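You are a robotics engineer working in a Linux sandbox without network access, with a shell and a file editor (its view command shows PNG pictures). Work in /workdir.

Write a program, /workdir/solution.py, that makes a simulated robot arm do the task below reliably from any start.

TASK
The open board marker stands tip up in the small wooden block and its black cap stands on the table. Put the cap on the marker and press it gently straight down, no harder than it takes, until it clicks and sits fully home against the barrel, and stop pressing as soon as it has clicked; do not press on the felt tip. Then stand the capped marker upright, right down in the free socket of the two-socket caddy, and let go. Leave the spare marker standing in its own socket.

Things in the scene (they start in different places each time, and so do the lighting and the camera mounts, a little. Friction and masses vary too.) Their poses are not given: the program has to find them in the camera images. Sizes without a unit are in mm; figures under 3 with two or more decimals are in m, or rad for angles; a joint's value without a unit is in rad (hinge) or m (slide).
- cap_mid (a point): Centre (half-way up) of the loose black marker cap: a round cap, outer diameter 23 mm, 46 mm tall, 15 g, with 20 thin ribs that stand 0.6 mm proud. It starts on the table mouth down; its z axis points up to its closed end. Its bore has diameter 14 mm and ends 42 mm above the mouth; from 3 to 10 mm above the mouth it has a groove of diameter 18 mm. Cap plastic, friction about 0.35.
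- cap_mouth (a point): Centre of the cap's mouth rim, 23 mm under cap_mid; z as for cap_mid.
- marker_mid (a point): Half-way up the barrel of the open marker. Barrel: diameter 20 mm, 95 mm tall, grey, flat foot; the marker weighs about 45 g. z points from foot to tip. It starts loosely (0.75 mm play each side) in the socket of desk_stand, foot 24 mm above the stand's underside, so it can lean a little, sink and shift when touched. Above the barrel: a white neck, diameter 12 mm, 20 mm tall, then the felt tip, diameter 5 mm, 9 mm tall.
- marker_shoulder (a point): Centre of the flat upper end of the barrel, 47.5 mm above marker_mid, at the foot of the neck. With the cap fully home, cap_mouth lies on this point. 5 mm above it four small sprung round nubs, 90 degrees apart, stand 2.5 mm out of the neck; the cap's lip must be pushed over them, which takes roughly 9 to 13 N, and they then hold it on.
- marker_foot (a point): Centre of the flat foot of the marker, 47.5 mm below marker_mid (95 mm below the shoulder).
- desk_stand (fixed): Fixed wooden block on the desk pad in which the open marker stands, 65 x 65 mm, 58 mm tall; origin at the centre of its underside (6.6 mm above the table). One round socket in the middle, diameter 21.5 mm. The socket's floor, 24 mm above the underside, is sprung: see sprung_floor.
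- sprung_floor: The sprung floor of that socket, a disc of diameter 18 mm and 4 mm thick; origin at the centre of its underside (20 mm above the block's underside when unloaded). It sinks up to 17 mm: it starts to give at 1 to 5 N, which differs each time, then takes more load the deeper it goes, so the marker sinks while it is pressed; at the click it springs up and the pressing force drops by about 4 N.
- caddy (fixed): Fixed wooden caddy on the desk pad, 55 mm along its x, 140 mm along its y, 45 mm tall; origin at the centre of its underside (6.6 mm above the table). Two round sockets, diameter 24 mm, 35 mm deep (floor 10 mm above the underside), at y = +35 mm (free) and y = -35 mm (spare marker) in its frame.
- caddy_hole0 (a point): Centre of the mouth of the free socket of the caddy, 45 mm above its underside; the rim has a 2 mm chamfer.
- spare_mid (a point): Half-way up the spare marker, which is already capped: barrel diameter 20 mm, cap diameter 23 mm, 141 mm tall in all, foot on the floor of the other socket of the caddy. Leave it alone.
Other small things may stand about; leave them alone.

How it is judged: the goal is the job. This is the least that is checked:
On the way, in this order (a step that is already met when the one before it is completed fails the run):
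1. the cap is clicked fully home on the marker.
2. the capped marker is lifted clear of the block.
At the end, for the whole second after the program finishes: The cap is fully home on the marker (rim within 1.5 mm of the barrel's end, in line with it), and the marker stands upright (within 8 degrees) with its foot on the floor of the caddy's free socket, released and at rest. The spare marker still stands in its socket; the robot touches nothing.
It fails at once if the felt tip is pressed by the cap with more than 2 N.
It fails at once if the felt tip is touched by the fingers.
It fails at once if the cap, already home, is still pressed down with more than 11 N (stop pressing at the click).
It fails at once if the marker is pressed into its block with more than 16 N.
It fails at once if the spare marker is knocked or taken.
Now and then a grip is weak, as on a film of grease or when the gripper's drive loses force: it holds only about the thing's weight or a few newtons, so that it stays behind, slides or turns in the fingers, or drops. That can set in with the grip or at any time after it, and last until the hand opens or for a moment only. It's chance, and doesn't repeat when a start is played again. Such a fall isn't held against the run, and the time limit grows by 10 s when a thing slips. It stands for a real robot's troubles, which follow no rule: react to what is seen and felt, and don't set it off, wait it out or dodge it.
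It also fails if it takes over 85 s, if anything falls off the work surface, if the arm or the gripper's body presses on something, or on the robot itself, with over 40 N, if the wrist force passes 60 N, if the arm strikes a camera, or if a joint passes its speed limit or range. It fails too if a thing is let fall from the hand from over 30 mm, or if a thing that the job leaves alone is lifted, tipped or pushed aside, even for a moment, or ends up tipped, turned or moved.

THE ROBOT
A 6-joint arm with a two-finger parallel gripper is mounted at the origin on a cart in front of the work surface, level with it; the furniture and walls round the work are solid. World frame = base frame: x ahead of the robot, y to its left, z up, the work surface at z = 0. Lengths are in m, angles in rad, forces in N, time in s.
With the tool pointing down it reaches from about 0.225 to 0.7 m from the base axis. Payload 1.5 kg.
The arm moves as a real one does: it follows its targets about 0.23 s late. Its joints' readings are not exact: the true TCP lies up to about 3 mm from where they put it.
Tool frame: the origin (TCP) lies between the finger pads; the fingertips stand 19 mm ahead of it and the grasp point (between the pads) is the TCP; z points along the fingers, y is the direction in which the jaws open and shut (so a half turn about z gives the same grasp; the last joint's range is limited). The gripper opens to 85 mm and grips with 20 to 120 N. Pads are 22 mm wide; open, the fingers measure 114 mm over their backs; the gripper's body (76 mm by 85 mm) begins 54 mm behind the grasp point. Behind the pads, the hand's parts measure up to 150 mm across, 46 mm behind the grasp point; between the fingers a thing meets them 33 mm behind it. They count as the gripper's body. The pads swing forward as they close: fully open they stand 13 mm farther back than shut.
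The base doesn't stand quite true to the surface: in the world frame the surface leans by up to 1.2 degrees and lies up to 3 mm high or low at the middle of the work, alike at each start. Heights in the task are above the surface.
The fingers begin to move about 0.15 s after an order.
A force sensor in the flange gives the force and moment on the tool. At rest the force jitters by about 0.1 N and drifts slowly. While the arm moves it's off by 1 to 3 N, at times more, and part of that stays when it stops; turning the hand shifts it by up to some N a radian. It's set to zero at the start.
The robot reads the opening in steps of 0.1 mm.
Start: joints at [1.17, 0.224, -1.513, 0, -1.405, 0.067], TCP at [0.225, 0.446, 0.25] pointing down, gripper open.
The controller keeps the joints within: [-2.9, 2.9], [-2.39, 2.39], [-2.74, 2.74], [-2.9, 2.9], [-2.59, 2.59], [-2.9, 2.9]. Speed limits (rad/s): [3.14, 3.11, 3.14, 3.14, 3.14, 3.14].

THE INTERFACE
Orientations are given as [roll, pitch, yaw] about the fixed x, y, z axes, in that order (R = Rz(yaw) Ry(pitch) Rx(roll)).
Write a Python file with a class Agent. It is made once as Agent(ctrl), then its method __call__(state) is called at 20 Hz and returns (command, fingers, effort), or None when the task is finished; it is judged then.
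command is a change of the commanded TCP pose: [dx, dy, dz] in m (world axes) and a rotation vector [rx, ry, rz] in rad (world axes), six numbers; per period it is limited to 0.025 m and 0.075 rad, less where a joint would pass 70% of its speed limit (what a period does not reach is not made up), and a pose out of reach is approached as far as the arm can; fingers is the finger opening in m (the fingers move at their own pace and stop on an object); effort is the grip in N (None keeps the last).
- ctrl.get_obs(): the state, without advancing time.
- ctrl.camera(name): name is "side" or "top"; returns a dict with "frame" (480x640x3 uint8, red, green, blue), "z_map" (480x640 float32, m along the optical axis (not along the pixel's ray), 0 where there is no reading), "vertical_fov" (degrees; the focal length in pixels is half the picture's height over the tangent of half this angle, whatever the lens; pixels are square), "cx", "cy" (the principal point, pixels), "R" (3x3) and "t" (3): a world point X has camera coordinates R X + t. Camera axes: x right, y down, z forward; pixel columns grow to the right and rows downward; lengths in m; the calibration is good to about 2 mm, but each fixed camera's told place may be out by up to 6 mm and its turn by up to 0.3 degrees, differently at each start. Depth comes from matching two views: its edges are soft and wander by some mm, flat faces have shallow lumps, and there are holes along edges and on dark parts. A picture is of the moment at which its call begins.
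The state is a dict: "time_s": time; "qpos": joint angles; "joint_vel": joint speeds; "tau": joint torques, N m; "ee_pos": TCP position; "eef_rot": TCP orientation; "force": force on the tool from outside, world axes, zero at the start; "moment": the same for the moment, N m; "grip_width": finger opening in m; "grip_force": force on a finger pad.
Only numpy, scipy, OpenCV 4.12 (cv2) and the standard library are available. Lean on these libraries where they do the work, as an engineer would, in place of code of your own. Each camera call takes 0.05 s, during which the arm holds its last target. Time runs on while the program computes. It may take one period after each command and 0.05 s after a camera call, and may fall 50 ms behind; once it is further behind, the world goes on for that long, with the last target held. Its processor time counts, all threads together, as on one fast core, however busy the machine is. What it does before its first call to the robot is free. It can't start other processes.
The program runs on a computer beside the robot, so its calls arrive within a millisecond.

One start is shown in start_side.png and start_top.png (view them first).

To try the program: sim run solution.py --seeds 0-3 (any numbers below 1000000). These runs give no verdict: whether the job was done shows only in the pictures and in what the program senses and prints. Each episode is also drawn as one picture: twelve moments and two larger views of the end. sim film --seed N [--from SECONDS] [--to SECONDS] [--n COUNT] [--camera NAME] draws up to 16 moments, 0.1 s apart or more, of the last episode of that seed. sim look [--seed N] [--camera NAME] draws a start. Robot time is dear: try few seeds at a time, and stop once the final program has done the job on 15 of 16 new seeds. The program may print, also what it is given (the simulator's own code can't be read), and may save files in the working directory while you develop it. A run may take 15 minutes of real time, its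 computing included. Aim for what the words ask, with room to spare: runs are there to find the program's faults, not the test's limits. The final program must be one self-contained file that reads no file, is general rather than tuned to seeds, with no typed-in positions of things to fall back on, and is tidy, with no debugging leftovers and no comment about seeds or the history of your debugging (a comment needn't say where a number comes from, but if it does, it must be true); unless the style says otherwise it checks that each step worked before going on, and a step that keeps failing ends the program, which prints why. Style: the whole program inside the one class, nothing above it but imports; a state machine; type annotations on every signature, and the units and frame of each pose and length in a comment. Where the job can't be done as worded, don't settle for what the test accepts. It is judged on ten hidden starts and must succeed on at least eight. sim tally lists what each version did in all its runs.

View /workdir/start_side.png

View /workdir/start_top.png

```bash
cd /workdir; ls -la; sim --help; sim run --help; sim film --help; sim look --help; nproc; python3 --version
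```

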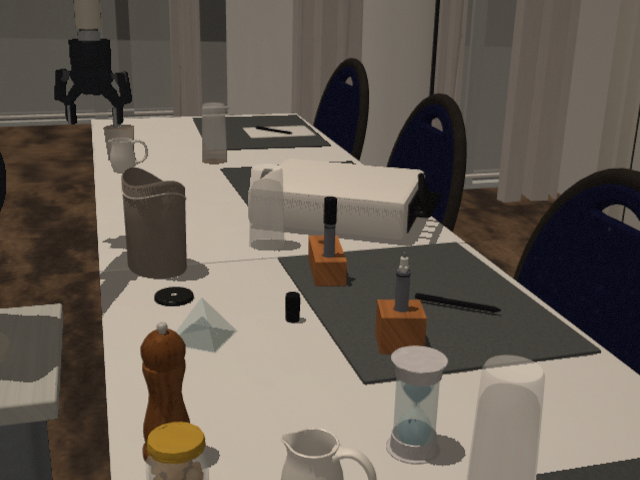

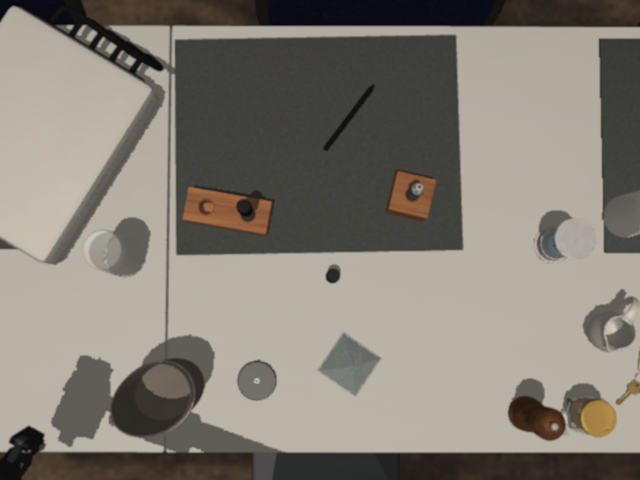

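```text
total 672
drwxr-xr-x  3 agent agent   4096 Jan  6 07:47 .
drwxr-xr-x 23 root  root    4096 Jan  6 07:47 ..
drwxr-xr-x  2 agent agent   4096 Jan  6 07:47 pics
-rw-r--r--  1 agent agent 393120 Jan  1  1970 start_side.png
-rw-r--r--  1 agent agent 281311 Jan  1  1970 start_top.png
usage: sim [-h] {run,look,film,tally} ...

positional arguments:
  {run,look,film,tally}

options:
  -h, --help            show this help message and exit
usage: sim run [-h] [--seeds SEEDS] [--film] program

positional arguments:
  program

options:
  -h, --help     show this help message and exit
  --seeds SEEDS
  --film
usage: sim film [-h] [--seed SEED] [--from START] [--to STOP] [--n N]
                [--camera CAMERA]

options:
  -h, --help       show this help message and exit
  --seed SEED
  --from START
  --to STOP
  --n N
  --camera CAMERA
usage: sim look [-h] [--seed SEED] [--camera CAMERA]

options:
  -h, --help       show this help message and exit
  --seed SEED
  --camera CAMERA
4
Python 3.13.15
```

```bash
cd /workdir; mkdir -p data; cat > grab.py <<'E'
import numpy as np, pickle, time, os
class Agent:
    def __init__(s, ctrl):
        s.c=ctrl
    def __call__(s, st):
        d={'st':st}
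        for n in ('top','side'):
            d[n]=[s.c.camera(n) for i in range(3)]
        k=len(os.listdir('/workdir/data'))
        pickle.dump(d,open(f'/workdir/data/s{k}.pkl','wb'))
        print(k,st)
        for n in ('top','side'):
            print({a:b for a,b in d[n][0].items() if a not in('frame','z_map')})
        return None
E
time sim run grab.py --seeds 0-7; ls data pics; python3 -c "import cv2,scipy,numpy;print(cv2.__version__,scipy.__version__,numpy.__version__)"; python3 -c "import matplotlib"
```

```text
seed 0: ran (1.6 s)
  peaks (forces smoothed over 0.04 s; joint_speed as a share of its limit): {'wrist_N': 0.02, 'joint_speed': 0.0}
  printed:
    3 {'time_s': 0.0, 'qpos': array([ 1.16959598e+00,  2.24367136e-01, -1.51385793e+00,  1.16378672e-04,
           -1.40459095e+00,  6.65857592e-02]), 'joint_vel': array([ 1.61075140e-03, -7.82908885e-04, -2.71768209e-03, -1.09095441e-03,
           -2.48382136e-03,  3.00183924e-05]), 'tau': array([-1.42307507e-02, -1.85577489e+01,  1.68567726e+01, -6.03674109e-01,
           -5.34629123e-02,  7.06925751e-03]), 'ee_pos': array([0.22536075, 0.44606443, 0.24971779]), 'eef_rot': array([-3.14155956e+00,  1.22829065e-03,  1.10299092e+00]), 'force': array([0., 0., 0.]), 'moment': array([-3.56565550e-05, -5.01699120e-04,  3.03483015e-04]), 'grip_force': 0.0, 'grip_width': 0.085358}
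    {'vertical_fov': 32.089888624165155, 'cx': 303.1607694232617, 'cy': 248.85915610310587, 'R': array([[ 0.00270338, -0.99983955, -0.01770785],
           [-0.99700748, -0.0013268 , -0.0772938 ],
           [ 0.0772579 ,  0.01786381, -0.99685109]]), 't': array([0.06738233, 0.57797227, 1.36845928])}
    {'vertical_fov': 33.32972099953624, 'cx': 307.6782353195636, 'cy': 238.04706183606805, 'R': array([[ 0.95715462, -0.28850722, -0.0248722 ],
           [-0.11678433, -0.30598989, -0.94484475],
           [ 0.26498389,  0.9072672 , -0.32657276]]), 't': array([-0.51673287,  0.17260861,  1.15849328])}
seed 1: ran (1.6 s)
  peaks (forces smoothed over 0.04 s; joint_speed as a share of its limit): {'wrist_N': 0.02, 'joint_speed': 0.0}
  printed:
    0 {'time_s': 0.0, 'qpos': array([ 1.16960258e+00,  2.24373179e-01, -1.51386713e+00,  1.09814886e-04,
           -1.40458909e+00,  6.66032012e-02]), 'joint_vel': array([-3.20889573e-04,  5.78763286e-04, -2.30569637e-03, -4.46581903e-05,
            2.89133253e-03,  2.46730571e-03]), 'tau': array([-1.04221981e-02, -1.85807792e+01,  1.68654651e+01, -6.01065902e-01,
           -3.40553755e-02,  1.63991699e-02]), 'ee_pos': array([0.22535844, 0.44606261, 0.24971122]), 'eef_rot': array([-3.14156692e+00,  1.24120733e-03,  1.10298116e+00]), 'force': array([0., 0., 0.]), 'moment': array([0.00581498, 0.00387643, 0.00219115]), 'grip_force': 0.0, 'grip_width': 0.085358}
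    {'vertical_fov': 32.089888624165155, 'cx': 303.1607694232617, 'cy': 248.85915610310587, 'R': array([[-0.01928666, -0.99971897, -0.0137843 ],
           [-0.9984243 ,  0.01998468, -0.05243589],
           [ 0.05269663,  0.01275127, -0.99852915]]), 't': array([0.06151977, 0.54241257, 1.37806404])}
    {'vertical_fov': 33.32972099953624, 'cx': 307.6782353195636, 'cy': 238.04706183606805, 'R': array([[ 0.96122935, -0.27545084, -0.01284425],
           [-0.11032131, -0.34145935, -0.93339955],
           [ 0.2527199 ,  0.89862804, -0.35860884]]), 't': array([-0.52424522,  0.14979301,  1.16792482])}
seed 2: ran (1.6 s)
  peaks (forces smoothed over 0.04 s; joint_speed as a share of its limit): {'wrist_N': 0.02, 'joint_speed': 0.0}
  printed:
    2 {'time_s': 0.0, 'qpos': array([ 1.16961145e+00,  2.24373405e-01, -1.51386289e+00,  1.15763746e-04,
           -1.40459626e+00,  6.66084915e-02]), 'joint_vel': array([-0.00066923, -0.00116524,  0.00185592,  0.00107943,  0.00153784,
           -0.00202392]), 'tau': array([-1.41676581e-02, -1.85962604e+01,  1.68560863e+01, -6.04024229e-01,
           -5.18692932e-02, -1.26069344e-02]), 'ee_pos': array([0.22535268, 0.44606473, 0.24971262]), 'eef_rot': array([-3.14156129e+00,  1.24474990e-03,  1.10298376e+00]), 'force': array([0., 0., 0.]), 'moment': array([-8.92665110e-05,  8.44789272e-04,  6.37050058e-04]), 'grip_force': 0.0, 'grip_width': 0.085358}
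    {'vertical_fov': 32.089888624165155, 'cx': 303.1607694232617, 'cy': 248.85915610310587, 'R': array([[-0.02935587, -0.99927151, -0.02438604],
           [-0.99678246,  0.03108572, -0.07388097],
           [ 0.07458521,  0.02213873, -0.99696887]]), 't': array([0.07335725, 0.56001796, 1.39507245])}
    {'vertical_fov': 33.32972099953624, 'cx': 307.6782353195636, 'cy': 238.04706183606805, 'R': array([[ 0.96078056, -0.27663435, -0.01934319],
           [-0.1072202 , -0.30624708, -0.94589458],
           [ 0.25574314,  0.9108711 , -0.32389703]]), 't': array([-0.52827065,  0.19053327,  1.16367174])}
seed 3: ran (1.6 s)
  peaks (forces smoothed over 0.04 s; joint_speed as a share of its limit): {'wrist_N': 0.02, 'joint_speed': 0.0}
  printed:
    1 {'time_s': 0.0, 'qpos': array([ 1.16960506e+00,  2.24372218e-01, -1.51386948e+00,  1.15014364e-04,
           -1.40458021e+00,  6.65997267e-02]), 'joint_vel': array([-0.00112924,  0.00148201,  0.00038531,  0.00163547, -0.00070653,
           -0.00136795]), 'tau': array([-2.88671215e-02, -1.86222704e+01,  1.68521296e+01, -5.84320516e-01,
           -4.35816049e-02, -2.47447118e-03]), 'ee_pos': array([0.22535663, 0.44606531, 0.24971048]), 'eef_rot': array([-3.14156131e+00,  1.23407439e-03,  1.10298625e+00]), 'force': array([0., 0., 0.]), 'moment': array([-0.00457781,  0.00071701,  0.00348978]), 'grip_force': 0.0, 'grip_width': 0.085358}
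    {'vertical_fov': 32.089888624165155, 'cx': 303.1607694232617, 'cy': 248.85915610310587, 'R': array([[-0.01247267, -0.99966657, -0.02260922],
           [-0.99809171,  0.01381419, -0.0601839 ],
           [ 0.06047616,  0.02181542, -0.99793122]]), 't': array([0.06286315, 0.55634148, 1.39694488])}
    {'vertical_fov': 33.32972099953624, 'cx': 307.6782353195636, 'cy': 238.04706183606805, 'R': array([[ 0.96060573, -0.27675889,  0.02532111],
           [-0.0718971 , -0.33548633, -0.93929747],
           [ 0.26845381,  0.90047401, -0.34216825]]), 't': array([-0.53124587,  0.13956299,  1.16597349])}
seed 4: ran (1.6 s)
  peaks (forces smoothed over 0.04 s; joint_speed as a share of its limit): {'wrist_N': 0.02, 'joint_speed': 0.0}
  printed:
    5 {'time_s': 0.0, 'qpos': array([ 1.16960413e+00,  2.24373457e-01, -1.51386475e+00,  1.20301822e-04,
           -1.40458771e+00,  6.65992771e-02]), 'joint_vel': array([-9.13565817e-05,  7.47812587e-04, -7.14906696e-04, -1.17524878e-03,
           -1.44395959e-03,  6.94470564e-04]), 'tau': array([-1.72305432e-02, -1.86098872e+01,  1.68520510e+01, -5.97059496e-01,
           -6.75759090e-02, -9.56661640e-03]), 'ee_pos': array([0.22535545, 0.44606521, 0.2497116 ]), 'eef_rot': array([-3.14155637e+00,  1.23842634e-03,  1.10298490e+00]), 'force': array([0., 0., 0.]), 'moment': array([ 0.00081207, -0.00151884,  0.00710741]), 'grip_force': 0.0, 'grip_width': 0.085358}
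    {'vertical_fov': 32.089888624165155, 'cx': 303.1607694232617, 'cy': 248.85915610310587, 'R': array([[-0.03289531, -0.99937008, -0.0133172 ],
           [-0.99630569,  0.03384618, -0.07892665],
           [ 0.07932767,  0.01067169, -0.99679147]]), 't': array([0.06555003, 0.58016513, 1.35959566])}
    {'vertical_fov': 33.32972099953624, 'cx': 307.6782353195636, 'cy': 238.04706183606805, 'R': array([[ 0.95908226, -0.28257652,  0.01765583],
           [-0.07945517, -0.32848114, -0.94116259],
           [ 0.27175005,  0.90124949, -0.33749261]]), 't': array([-0.5378569 ,  0.16201961,  1.15701658])}
seed 5: ran (1.6 s)
  peaks (forces smoothed over 0.04 s; joint_speed as a share of its limit): {'wrist_N': 0.02, 'joint_speed': 0.0}
  printed:
    4 {'time_s': 0.0, 'qpos': array([ 1.16960555e+00,  2.24366464e-01, -1.51386647e+00,  1.04958356e-04,
           -1.40458646e+00,  6.65909915e-02]), 'joint_vel': array([ 9.72957391e-04,  3.03435650e-03, -1.28220223e-03, -2.42153024e-03,
            7.06191697e-04, -1.39007463e-05]), 'tau': array([-1.54933310e-02, -1.86420761e+01,  1.68344598e+01, -5.88964659e-01,
           -7.22896694e-02,  8.22070214e-03]), 'ee_pos': array([0.22535882, 0.44606377, 0.24971506]), 'eef_rot': array([-3.14157102e+00,  1.23090340e-03,  1.10299715e+00]), 'force': array([0., 0., 0.]), 'moment': array([-0.00684011, -0.00240574, -0.00058356]), 'grip_force': 0.0, 'grip_width': 0.085358}
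    {'vertical_fov': 32.089888624165155, 'cx': 303.1607694232617, 'cy': 248.85915610310587, 'R': array([[-0.0198357 , -0.99965699, -0.017101  ],
           [-0.99615312,  0.02122062, -0.08502146],
           [ 0.08535519,  0.01534875, -0.99623236]]), 't': array([0.06430377, 0.56602221, 1.38783761])}
    {'vertical_fov': 33.32972099953624, 'cx': 307.6782353195636, 'cy': 238.04706183606805, 'R': array([[ 0.9660876 , -0.25730647, -0.02163647],
           [-0.10436521, -0.31245686, -0.94418145],
           [ 0.23618353,  0.91442008, -0.32871454]]), 't': array([-0.51323559,  0.17210696,  1.17497681])}
seed 6: ran (1.6 s)
  peaks (forces smoothed over 0.04 s; joint_speed as a share of its limit): {'wrist_N': 0.02, 'joint_speed': 0.0}
  printed:
    6 {'time_s': 0.0, 'qpos': array([ 1.16959539e+00,  2.24365381e-01, -1.51386670e+00,  1.12185402e-04,
           -1.40459845e+00,  6.66073533e-02]), 'joint_vel': array([-0.00129612,  0.00249467,  0.0002854 , -0.0013958 , -0.00104959,
            0.00090286]), 'tau': array([-2.26918044e-02, -1.86117409e+01,  1.68549243e+01, -5.80600959e-01,
           -3.50610636e-02,  7.89750626e-03]), 'ee_pos': array([0.22536005, 0.44605897, 0.24971518]), 'eef_rot': array([-3.14156467e+00,  1.24250251e-03,  1.10296943e+00]), 'force': array([0., 0., 0.]), 'moment': array([ 0.00084603, -0.00457751,  0.00315636]), 'grip_force': 0.0, 'grip_width': 0.085358}
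    {'vertical_fov': 32.089888624165155, 'cx': 303.1607694232617, 'cy': 248.85915610310587, 'R': array([[ 0.02390698, -0.99946789, -0.02218996],
           [-0.99712391, -0.02224237, -0.07245132],
           [ 0.07191921,  0.02385824, -0.99712507]]), 't': array([0.03314499, 0.55718282, 1.39529745])}
    {'vertical_fov': 33.32972099953624, 'cx': 307.6782353195636, 'cy': 238.04706183606805, 'R': array([[ 0.9613712 , -0.27523367,  0.00344247],
           [-0.09030123, -0.3271806 , -0.94063731],
           [ 0.26002137,  0.90399075, -0.33939595]]), 't': array([-0.52162433,  0.16170523,  1.17500458])}
seed 7: ran (1.6 s)
  peaks (forces smoothed over 0.04 s; joint_speed as a share of its limit): {'wrist_N': 0.02, 'joint_speed': 0.0}
  printed:
    7 {'time_s': 0.0, 'qpos': array([ 1.16959781e+00,  2.24373681e-01, -1.51386811e+00,  1.02426029e-04,
           -1.40458766e+00,  6.65931269e-02]), 'joint_vel': array([-0.00089994,  0.00019187,  0.0002272 ,  0.00032316,  0.00216148,
           -0.00158462]), 'tau': array([-1.76865801e-02, -1.85919396e+01,  1.68406891e+01, -5.63851761e-01,
           -6.53265961e-02, -2.43802292e-02]), 'ee_pos': array([0.22536255, 0.44606082, 0.24971089]), 'eef_rot': array([-3.14157419e+00,  1.24077464e-03,  1.10298768e+00]), 'force': array([0., 0., 0.]), 'moment': array([ 0.00539425, -0.00188021, -0.00498053]), 'grip_force': 0.0, 'grip_width': 0.085358}
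    {'vertical_fov': 32.089888624165155, 'cx': 303.1607694232617, 'cy': 248.85915610310587, 'R': array([[-0.0158414 , -0.99984932,  0.00709872],
           [-0.99812739,  0.0153938 , -0.05920081],
           [ 0.05908261, -0.00802325, -0.99822085]]), 't': array([0.03958585, 0.55293609, 1.37221294])}
    {'vertical_fov': 33.32972099953624, 'cx': 307.6782353195636, 'cy': 238.04706183606805, 'R': array([[ 0.96363047, -0.26663481,  0.0179497 ],
           [-0.06764411, -0.30834603, -0.94886617],
           [ 0.25853547,  0.91314216, -0.3151679 ]]), 't': array([-0.522298  ,  0.15032403,  1.17541172])}
8 run
data:
s0.pkl
s1.pkl
s2.pkl
s3.pkl
s4.pkl
s5.pkl
s6.pkl
s7.pkl

pics:
4.12.0 1.16.1 2.3.5

real	0m18.360s
user	0m0.029s
sys	0m0.007s
Traceback (most recent call last):
  File "<string>", line 1, in <module>
    import matplotlib
ModuleNotFoundError: No module named 'matplotlib'
```

```bash
cd /workdir; cat > v.py <<'E'
import pickle,cv2,numpy as np
m={0:3,1:0,2:2,3:1,4:5,5:4,6:6,7:7}
D=[pickle.load(open(f'data/s{m[i]}.pkl','rb')) for i in range(8)]
for n in ('top','side'):
    ims=[d[n][0]['frame'][:,:,::-1] for d in D]
    cv2.imwrite(f'pics/all_{n}.png',np.vstack([np.hstack(ims[i:i+3]+[ims[0]*0]*(3-len(ims[i:i+3]))) for i in (0,3,6)]))
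E
python3 v.py
```

View /workdir/pics/all_top.png

View /workdir/pics/all_side.png

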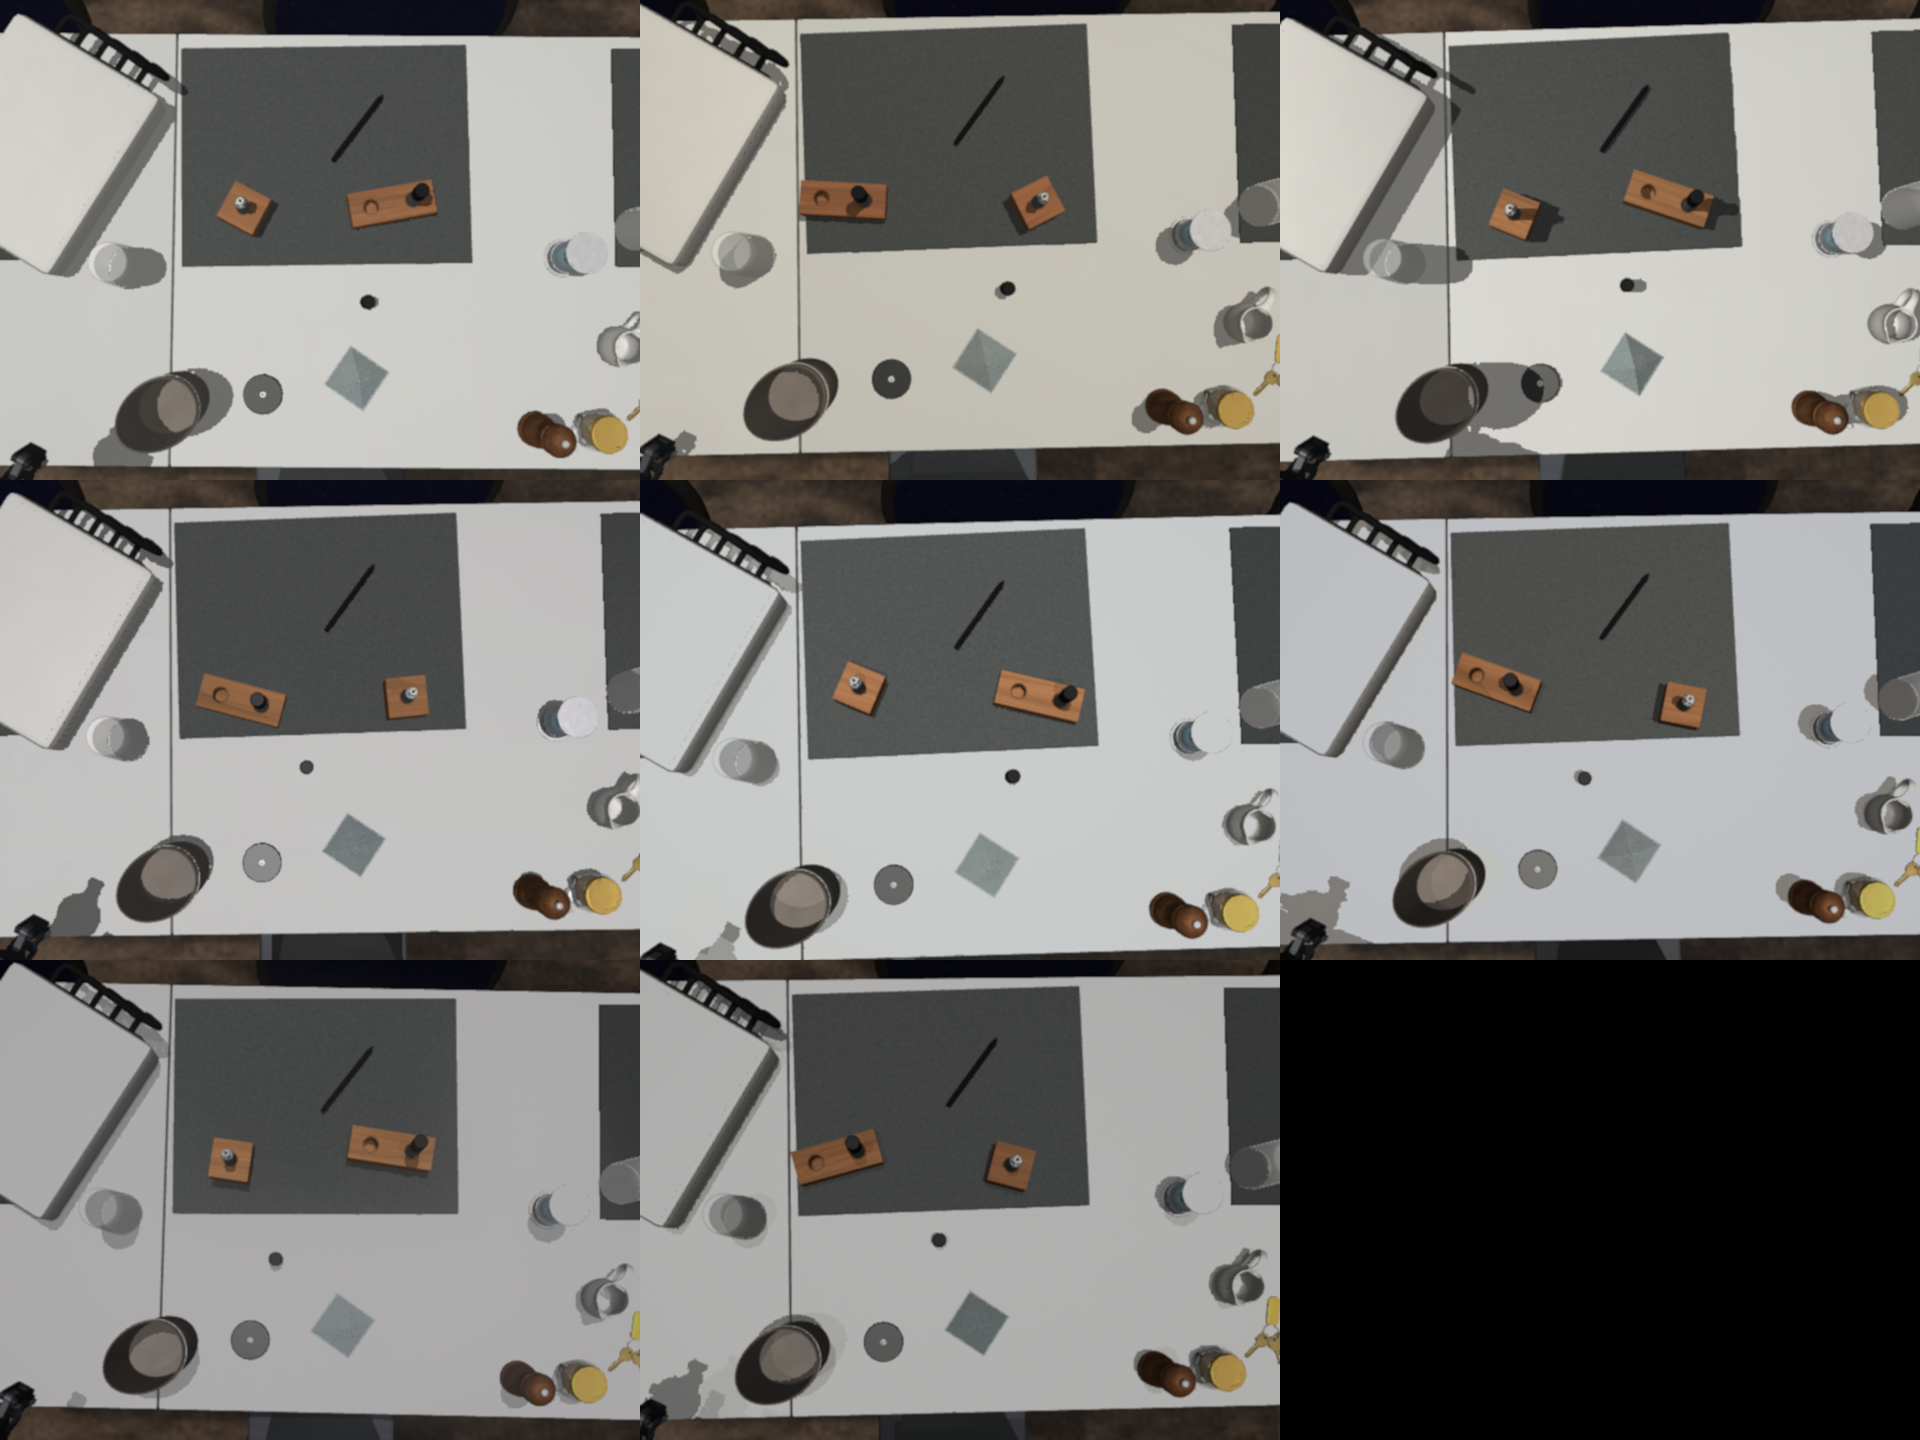

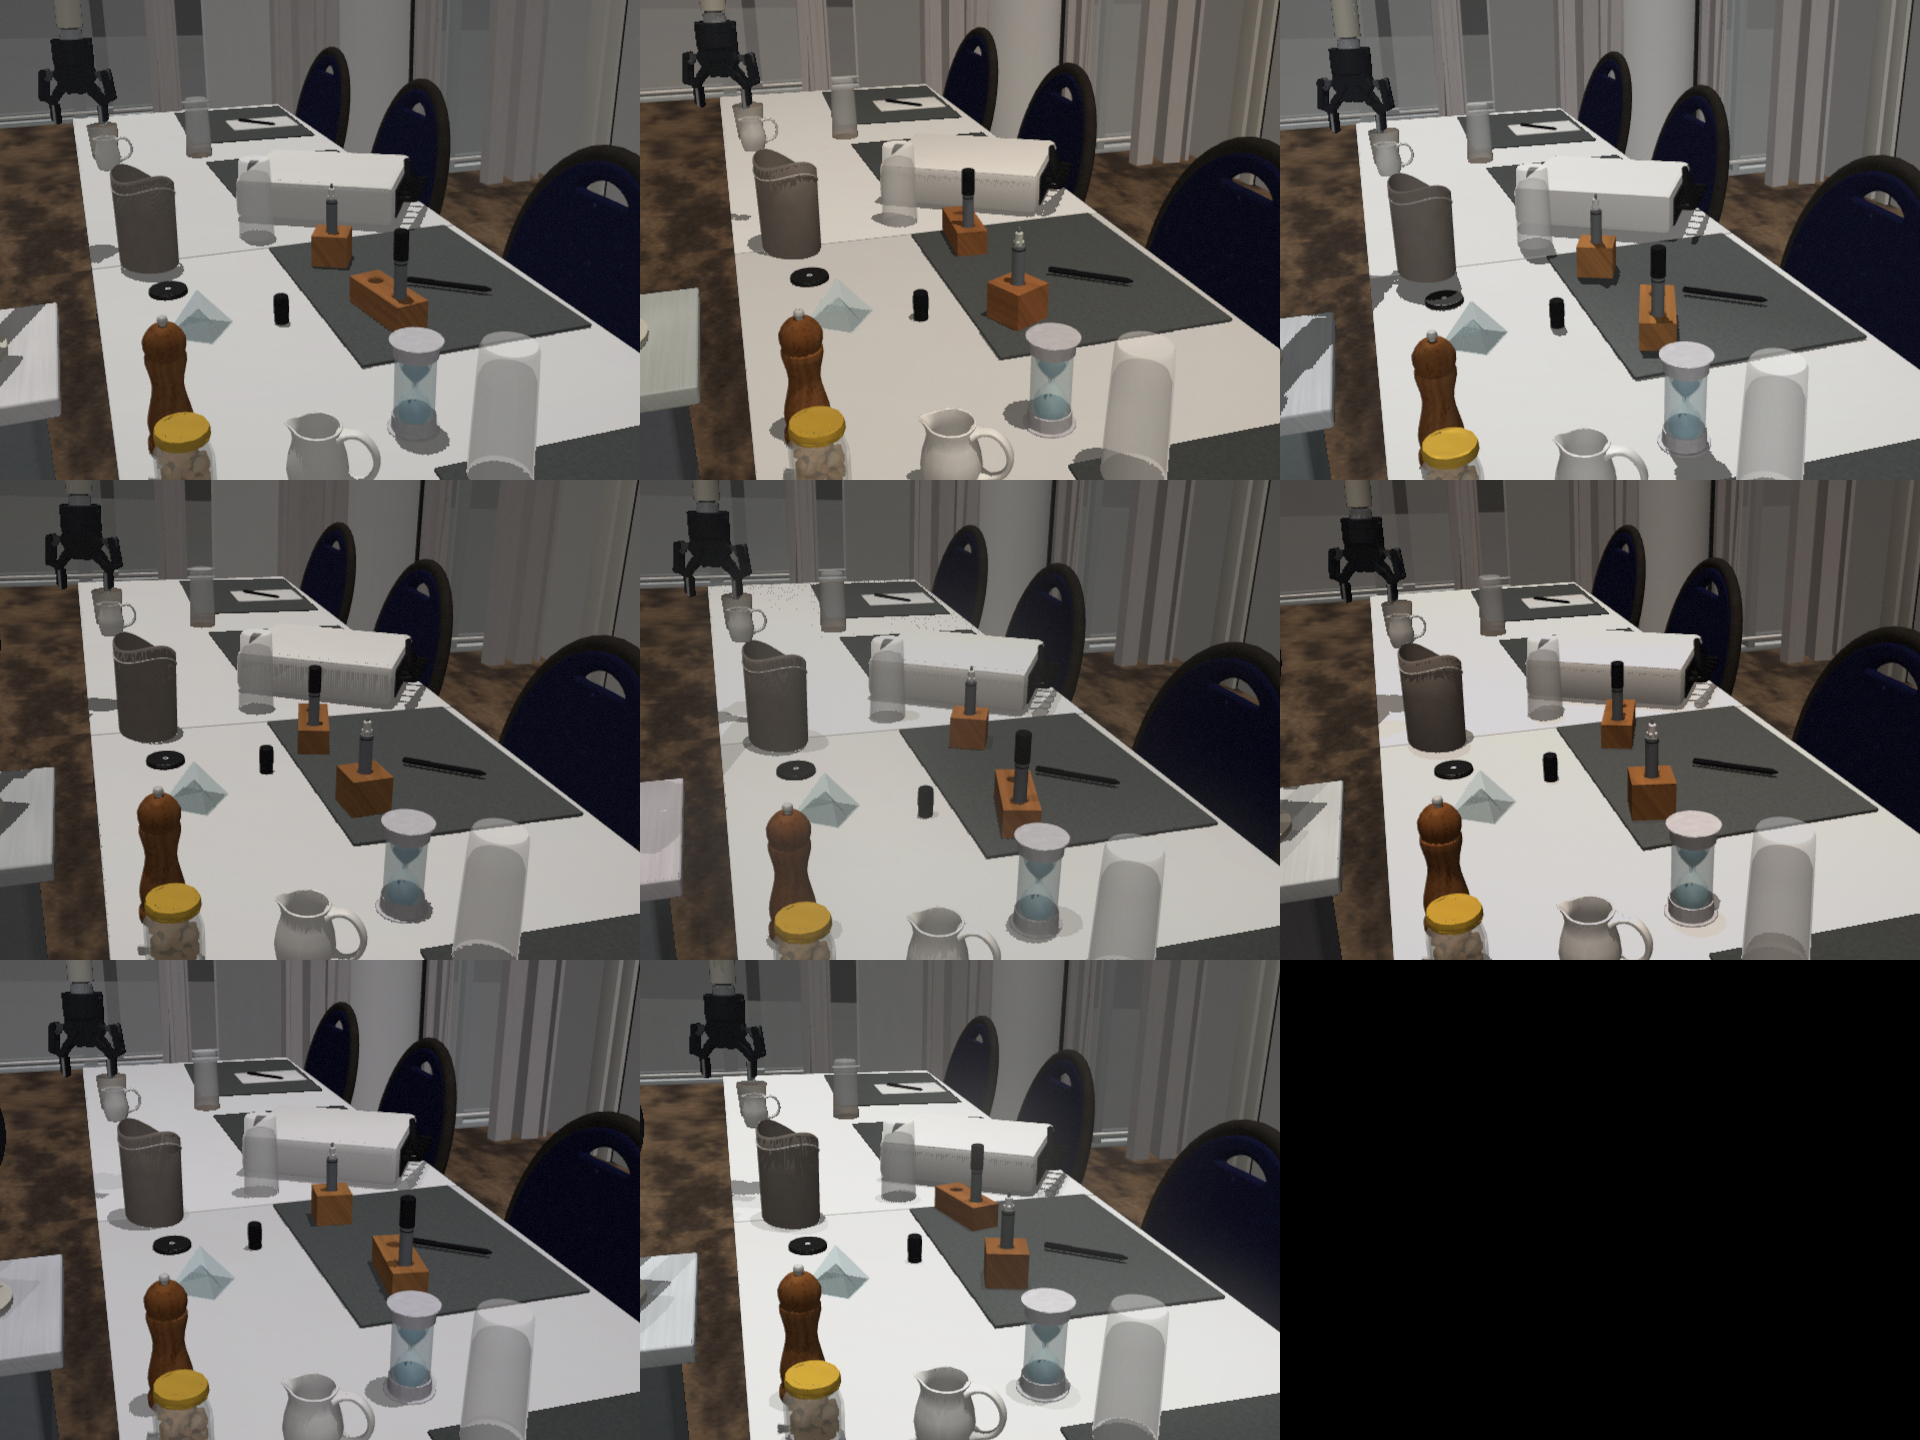

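```bash
cd /workdir; cat > v2.py <<'E'
import pickle,cv2,numpy as np
m={0:3,1:0,2:2,3:1,4:5,5:4,6:6,7:7}
D=[pickle.load(open(f'data/s{m[i]}.pkl','rb')) for i in range(8)]
def cloud(c):
    f=240/np.tan(np.radians(c['vertical_fov']/2))
    v,u=np.mgrid[:480,:640]; z=c['z_map']
    P=np.stack([(u-c['cx'])/f*z,(v-c['cy'])/f*z,z],-1)
    return (P-c['t'])@c['R']
if __name__=='__main__':
  for n,(x0,x1,y0,y1) in (('top',(190,470,150,330)),('side',(230,510,160,340))):
    rows=[]
    for i in (0,1):
        c=D[i][n][0]; W=cloud(c)
        h=cv2.applyColorMap(np.clip((W[...,2]+.02)/.2*255,0,255).astype(np.uint8),cv2.COLORMAP_TURBO); h[c['z_map']==0]=0
        rows.append(np.hstack([cv2.resize(a[y0:y1,x0:x1],None,fx=3.5,fy=3.5,interpolation=cv2.INTER_NEAREST) for a in (c['frame'][:,:,::-1],h)]))
        print(n,-c['R'].T@c['t'], np.std(c['frame'].astype(float)-D[i][n][1]['frame']), np.median(np.abs(c['z_map']-D[i][n][1]['z_map'])))
    cv2.imwrite(f'pics/z_{n}.png',np.vstack(rows))
E
python3 v2.py
```

View /workdir/pics/z_top.png

View /workdir/pics/z_side.png

```text
top [0.47033622 0.04369247 1.410017  ] 0.6733233506489458 0.0031938553
top [0.47012508 0.03309047 1.40532701] 0.6687951784015372 0.0031906366
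side [ 0.20776917 -1.14732763  0.52856841] 1.6188536829492317 0.0021921396
side [ 0.22528741 -1.14278555  0.55191136] 1.6449322238108304 0.0023049712
```

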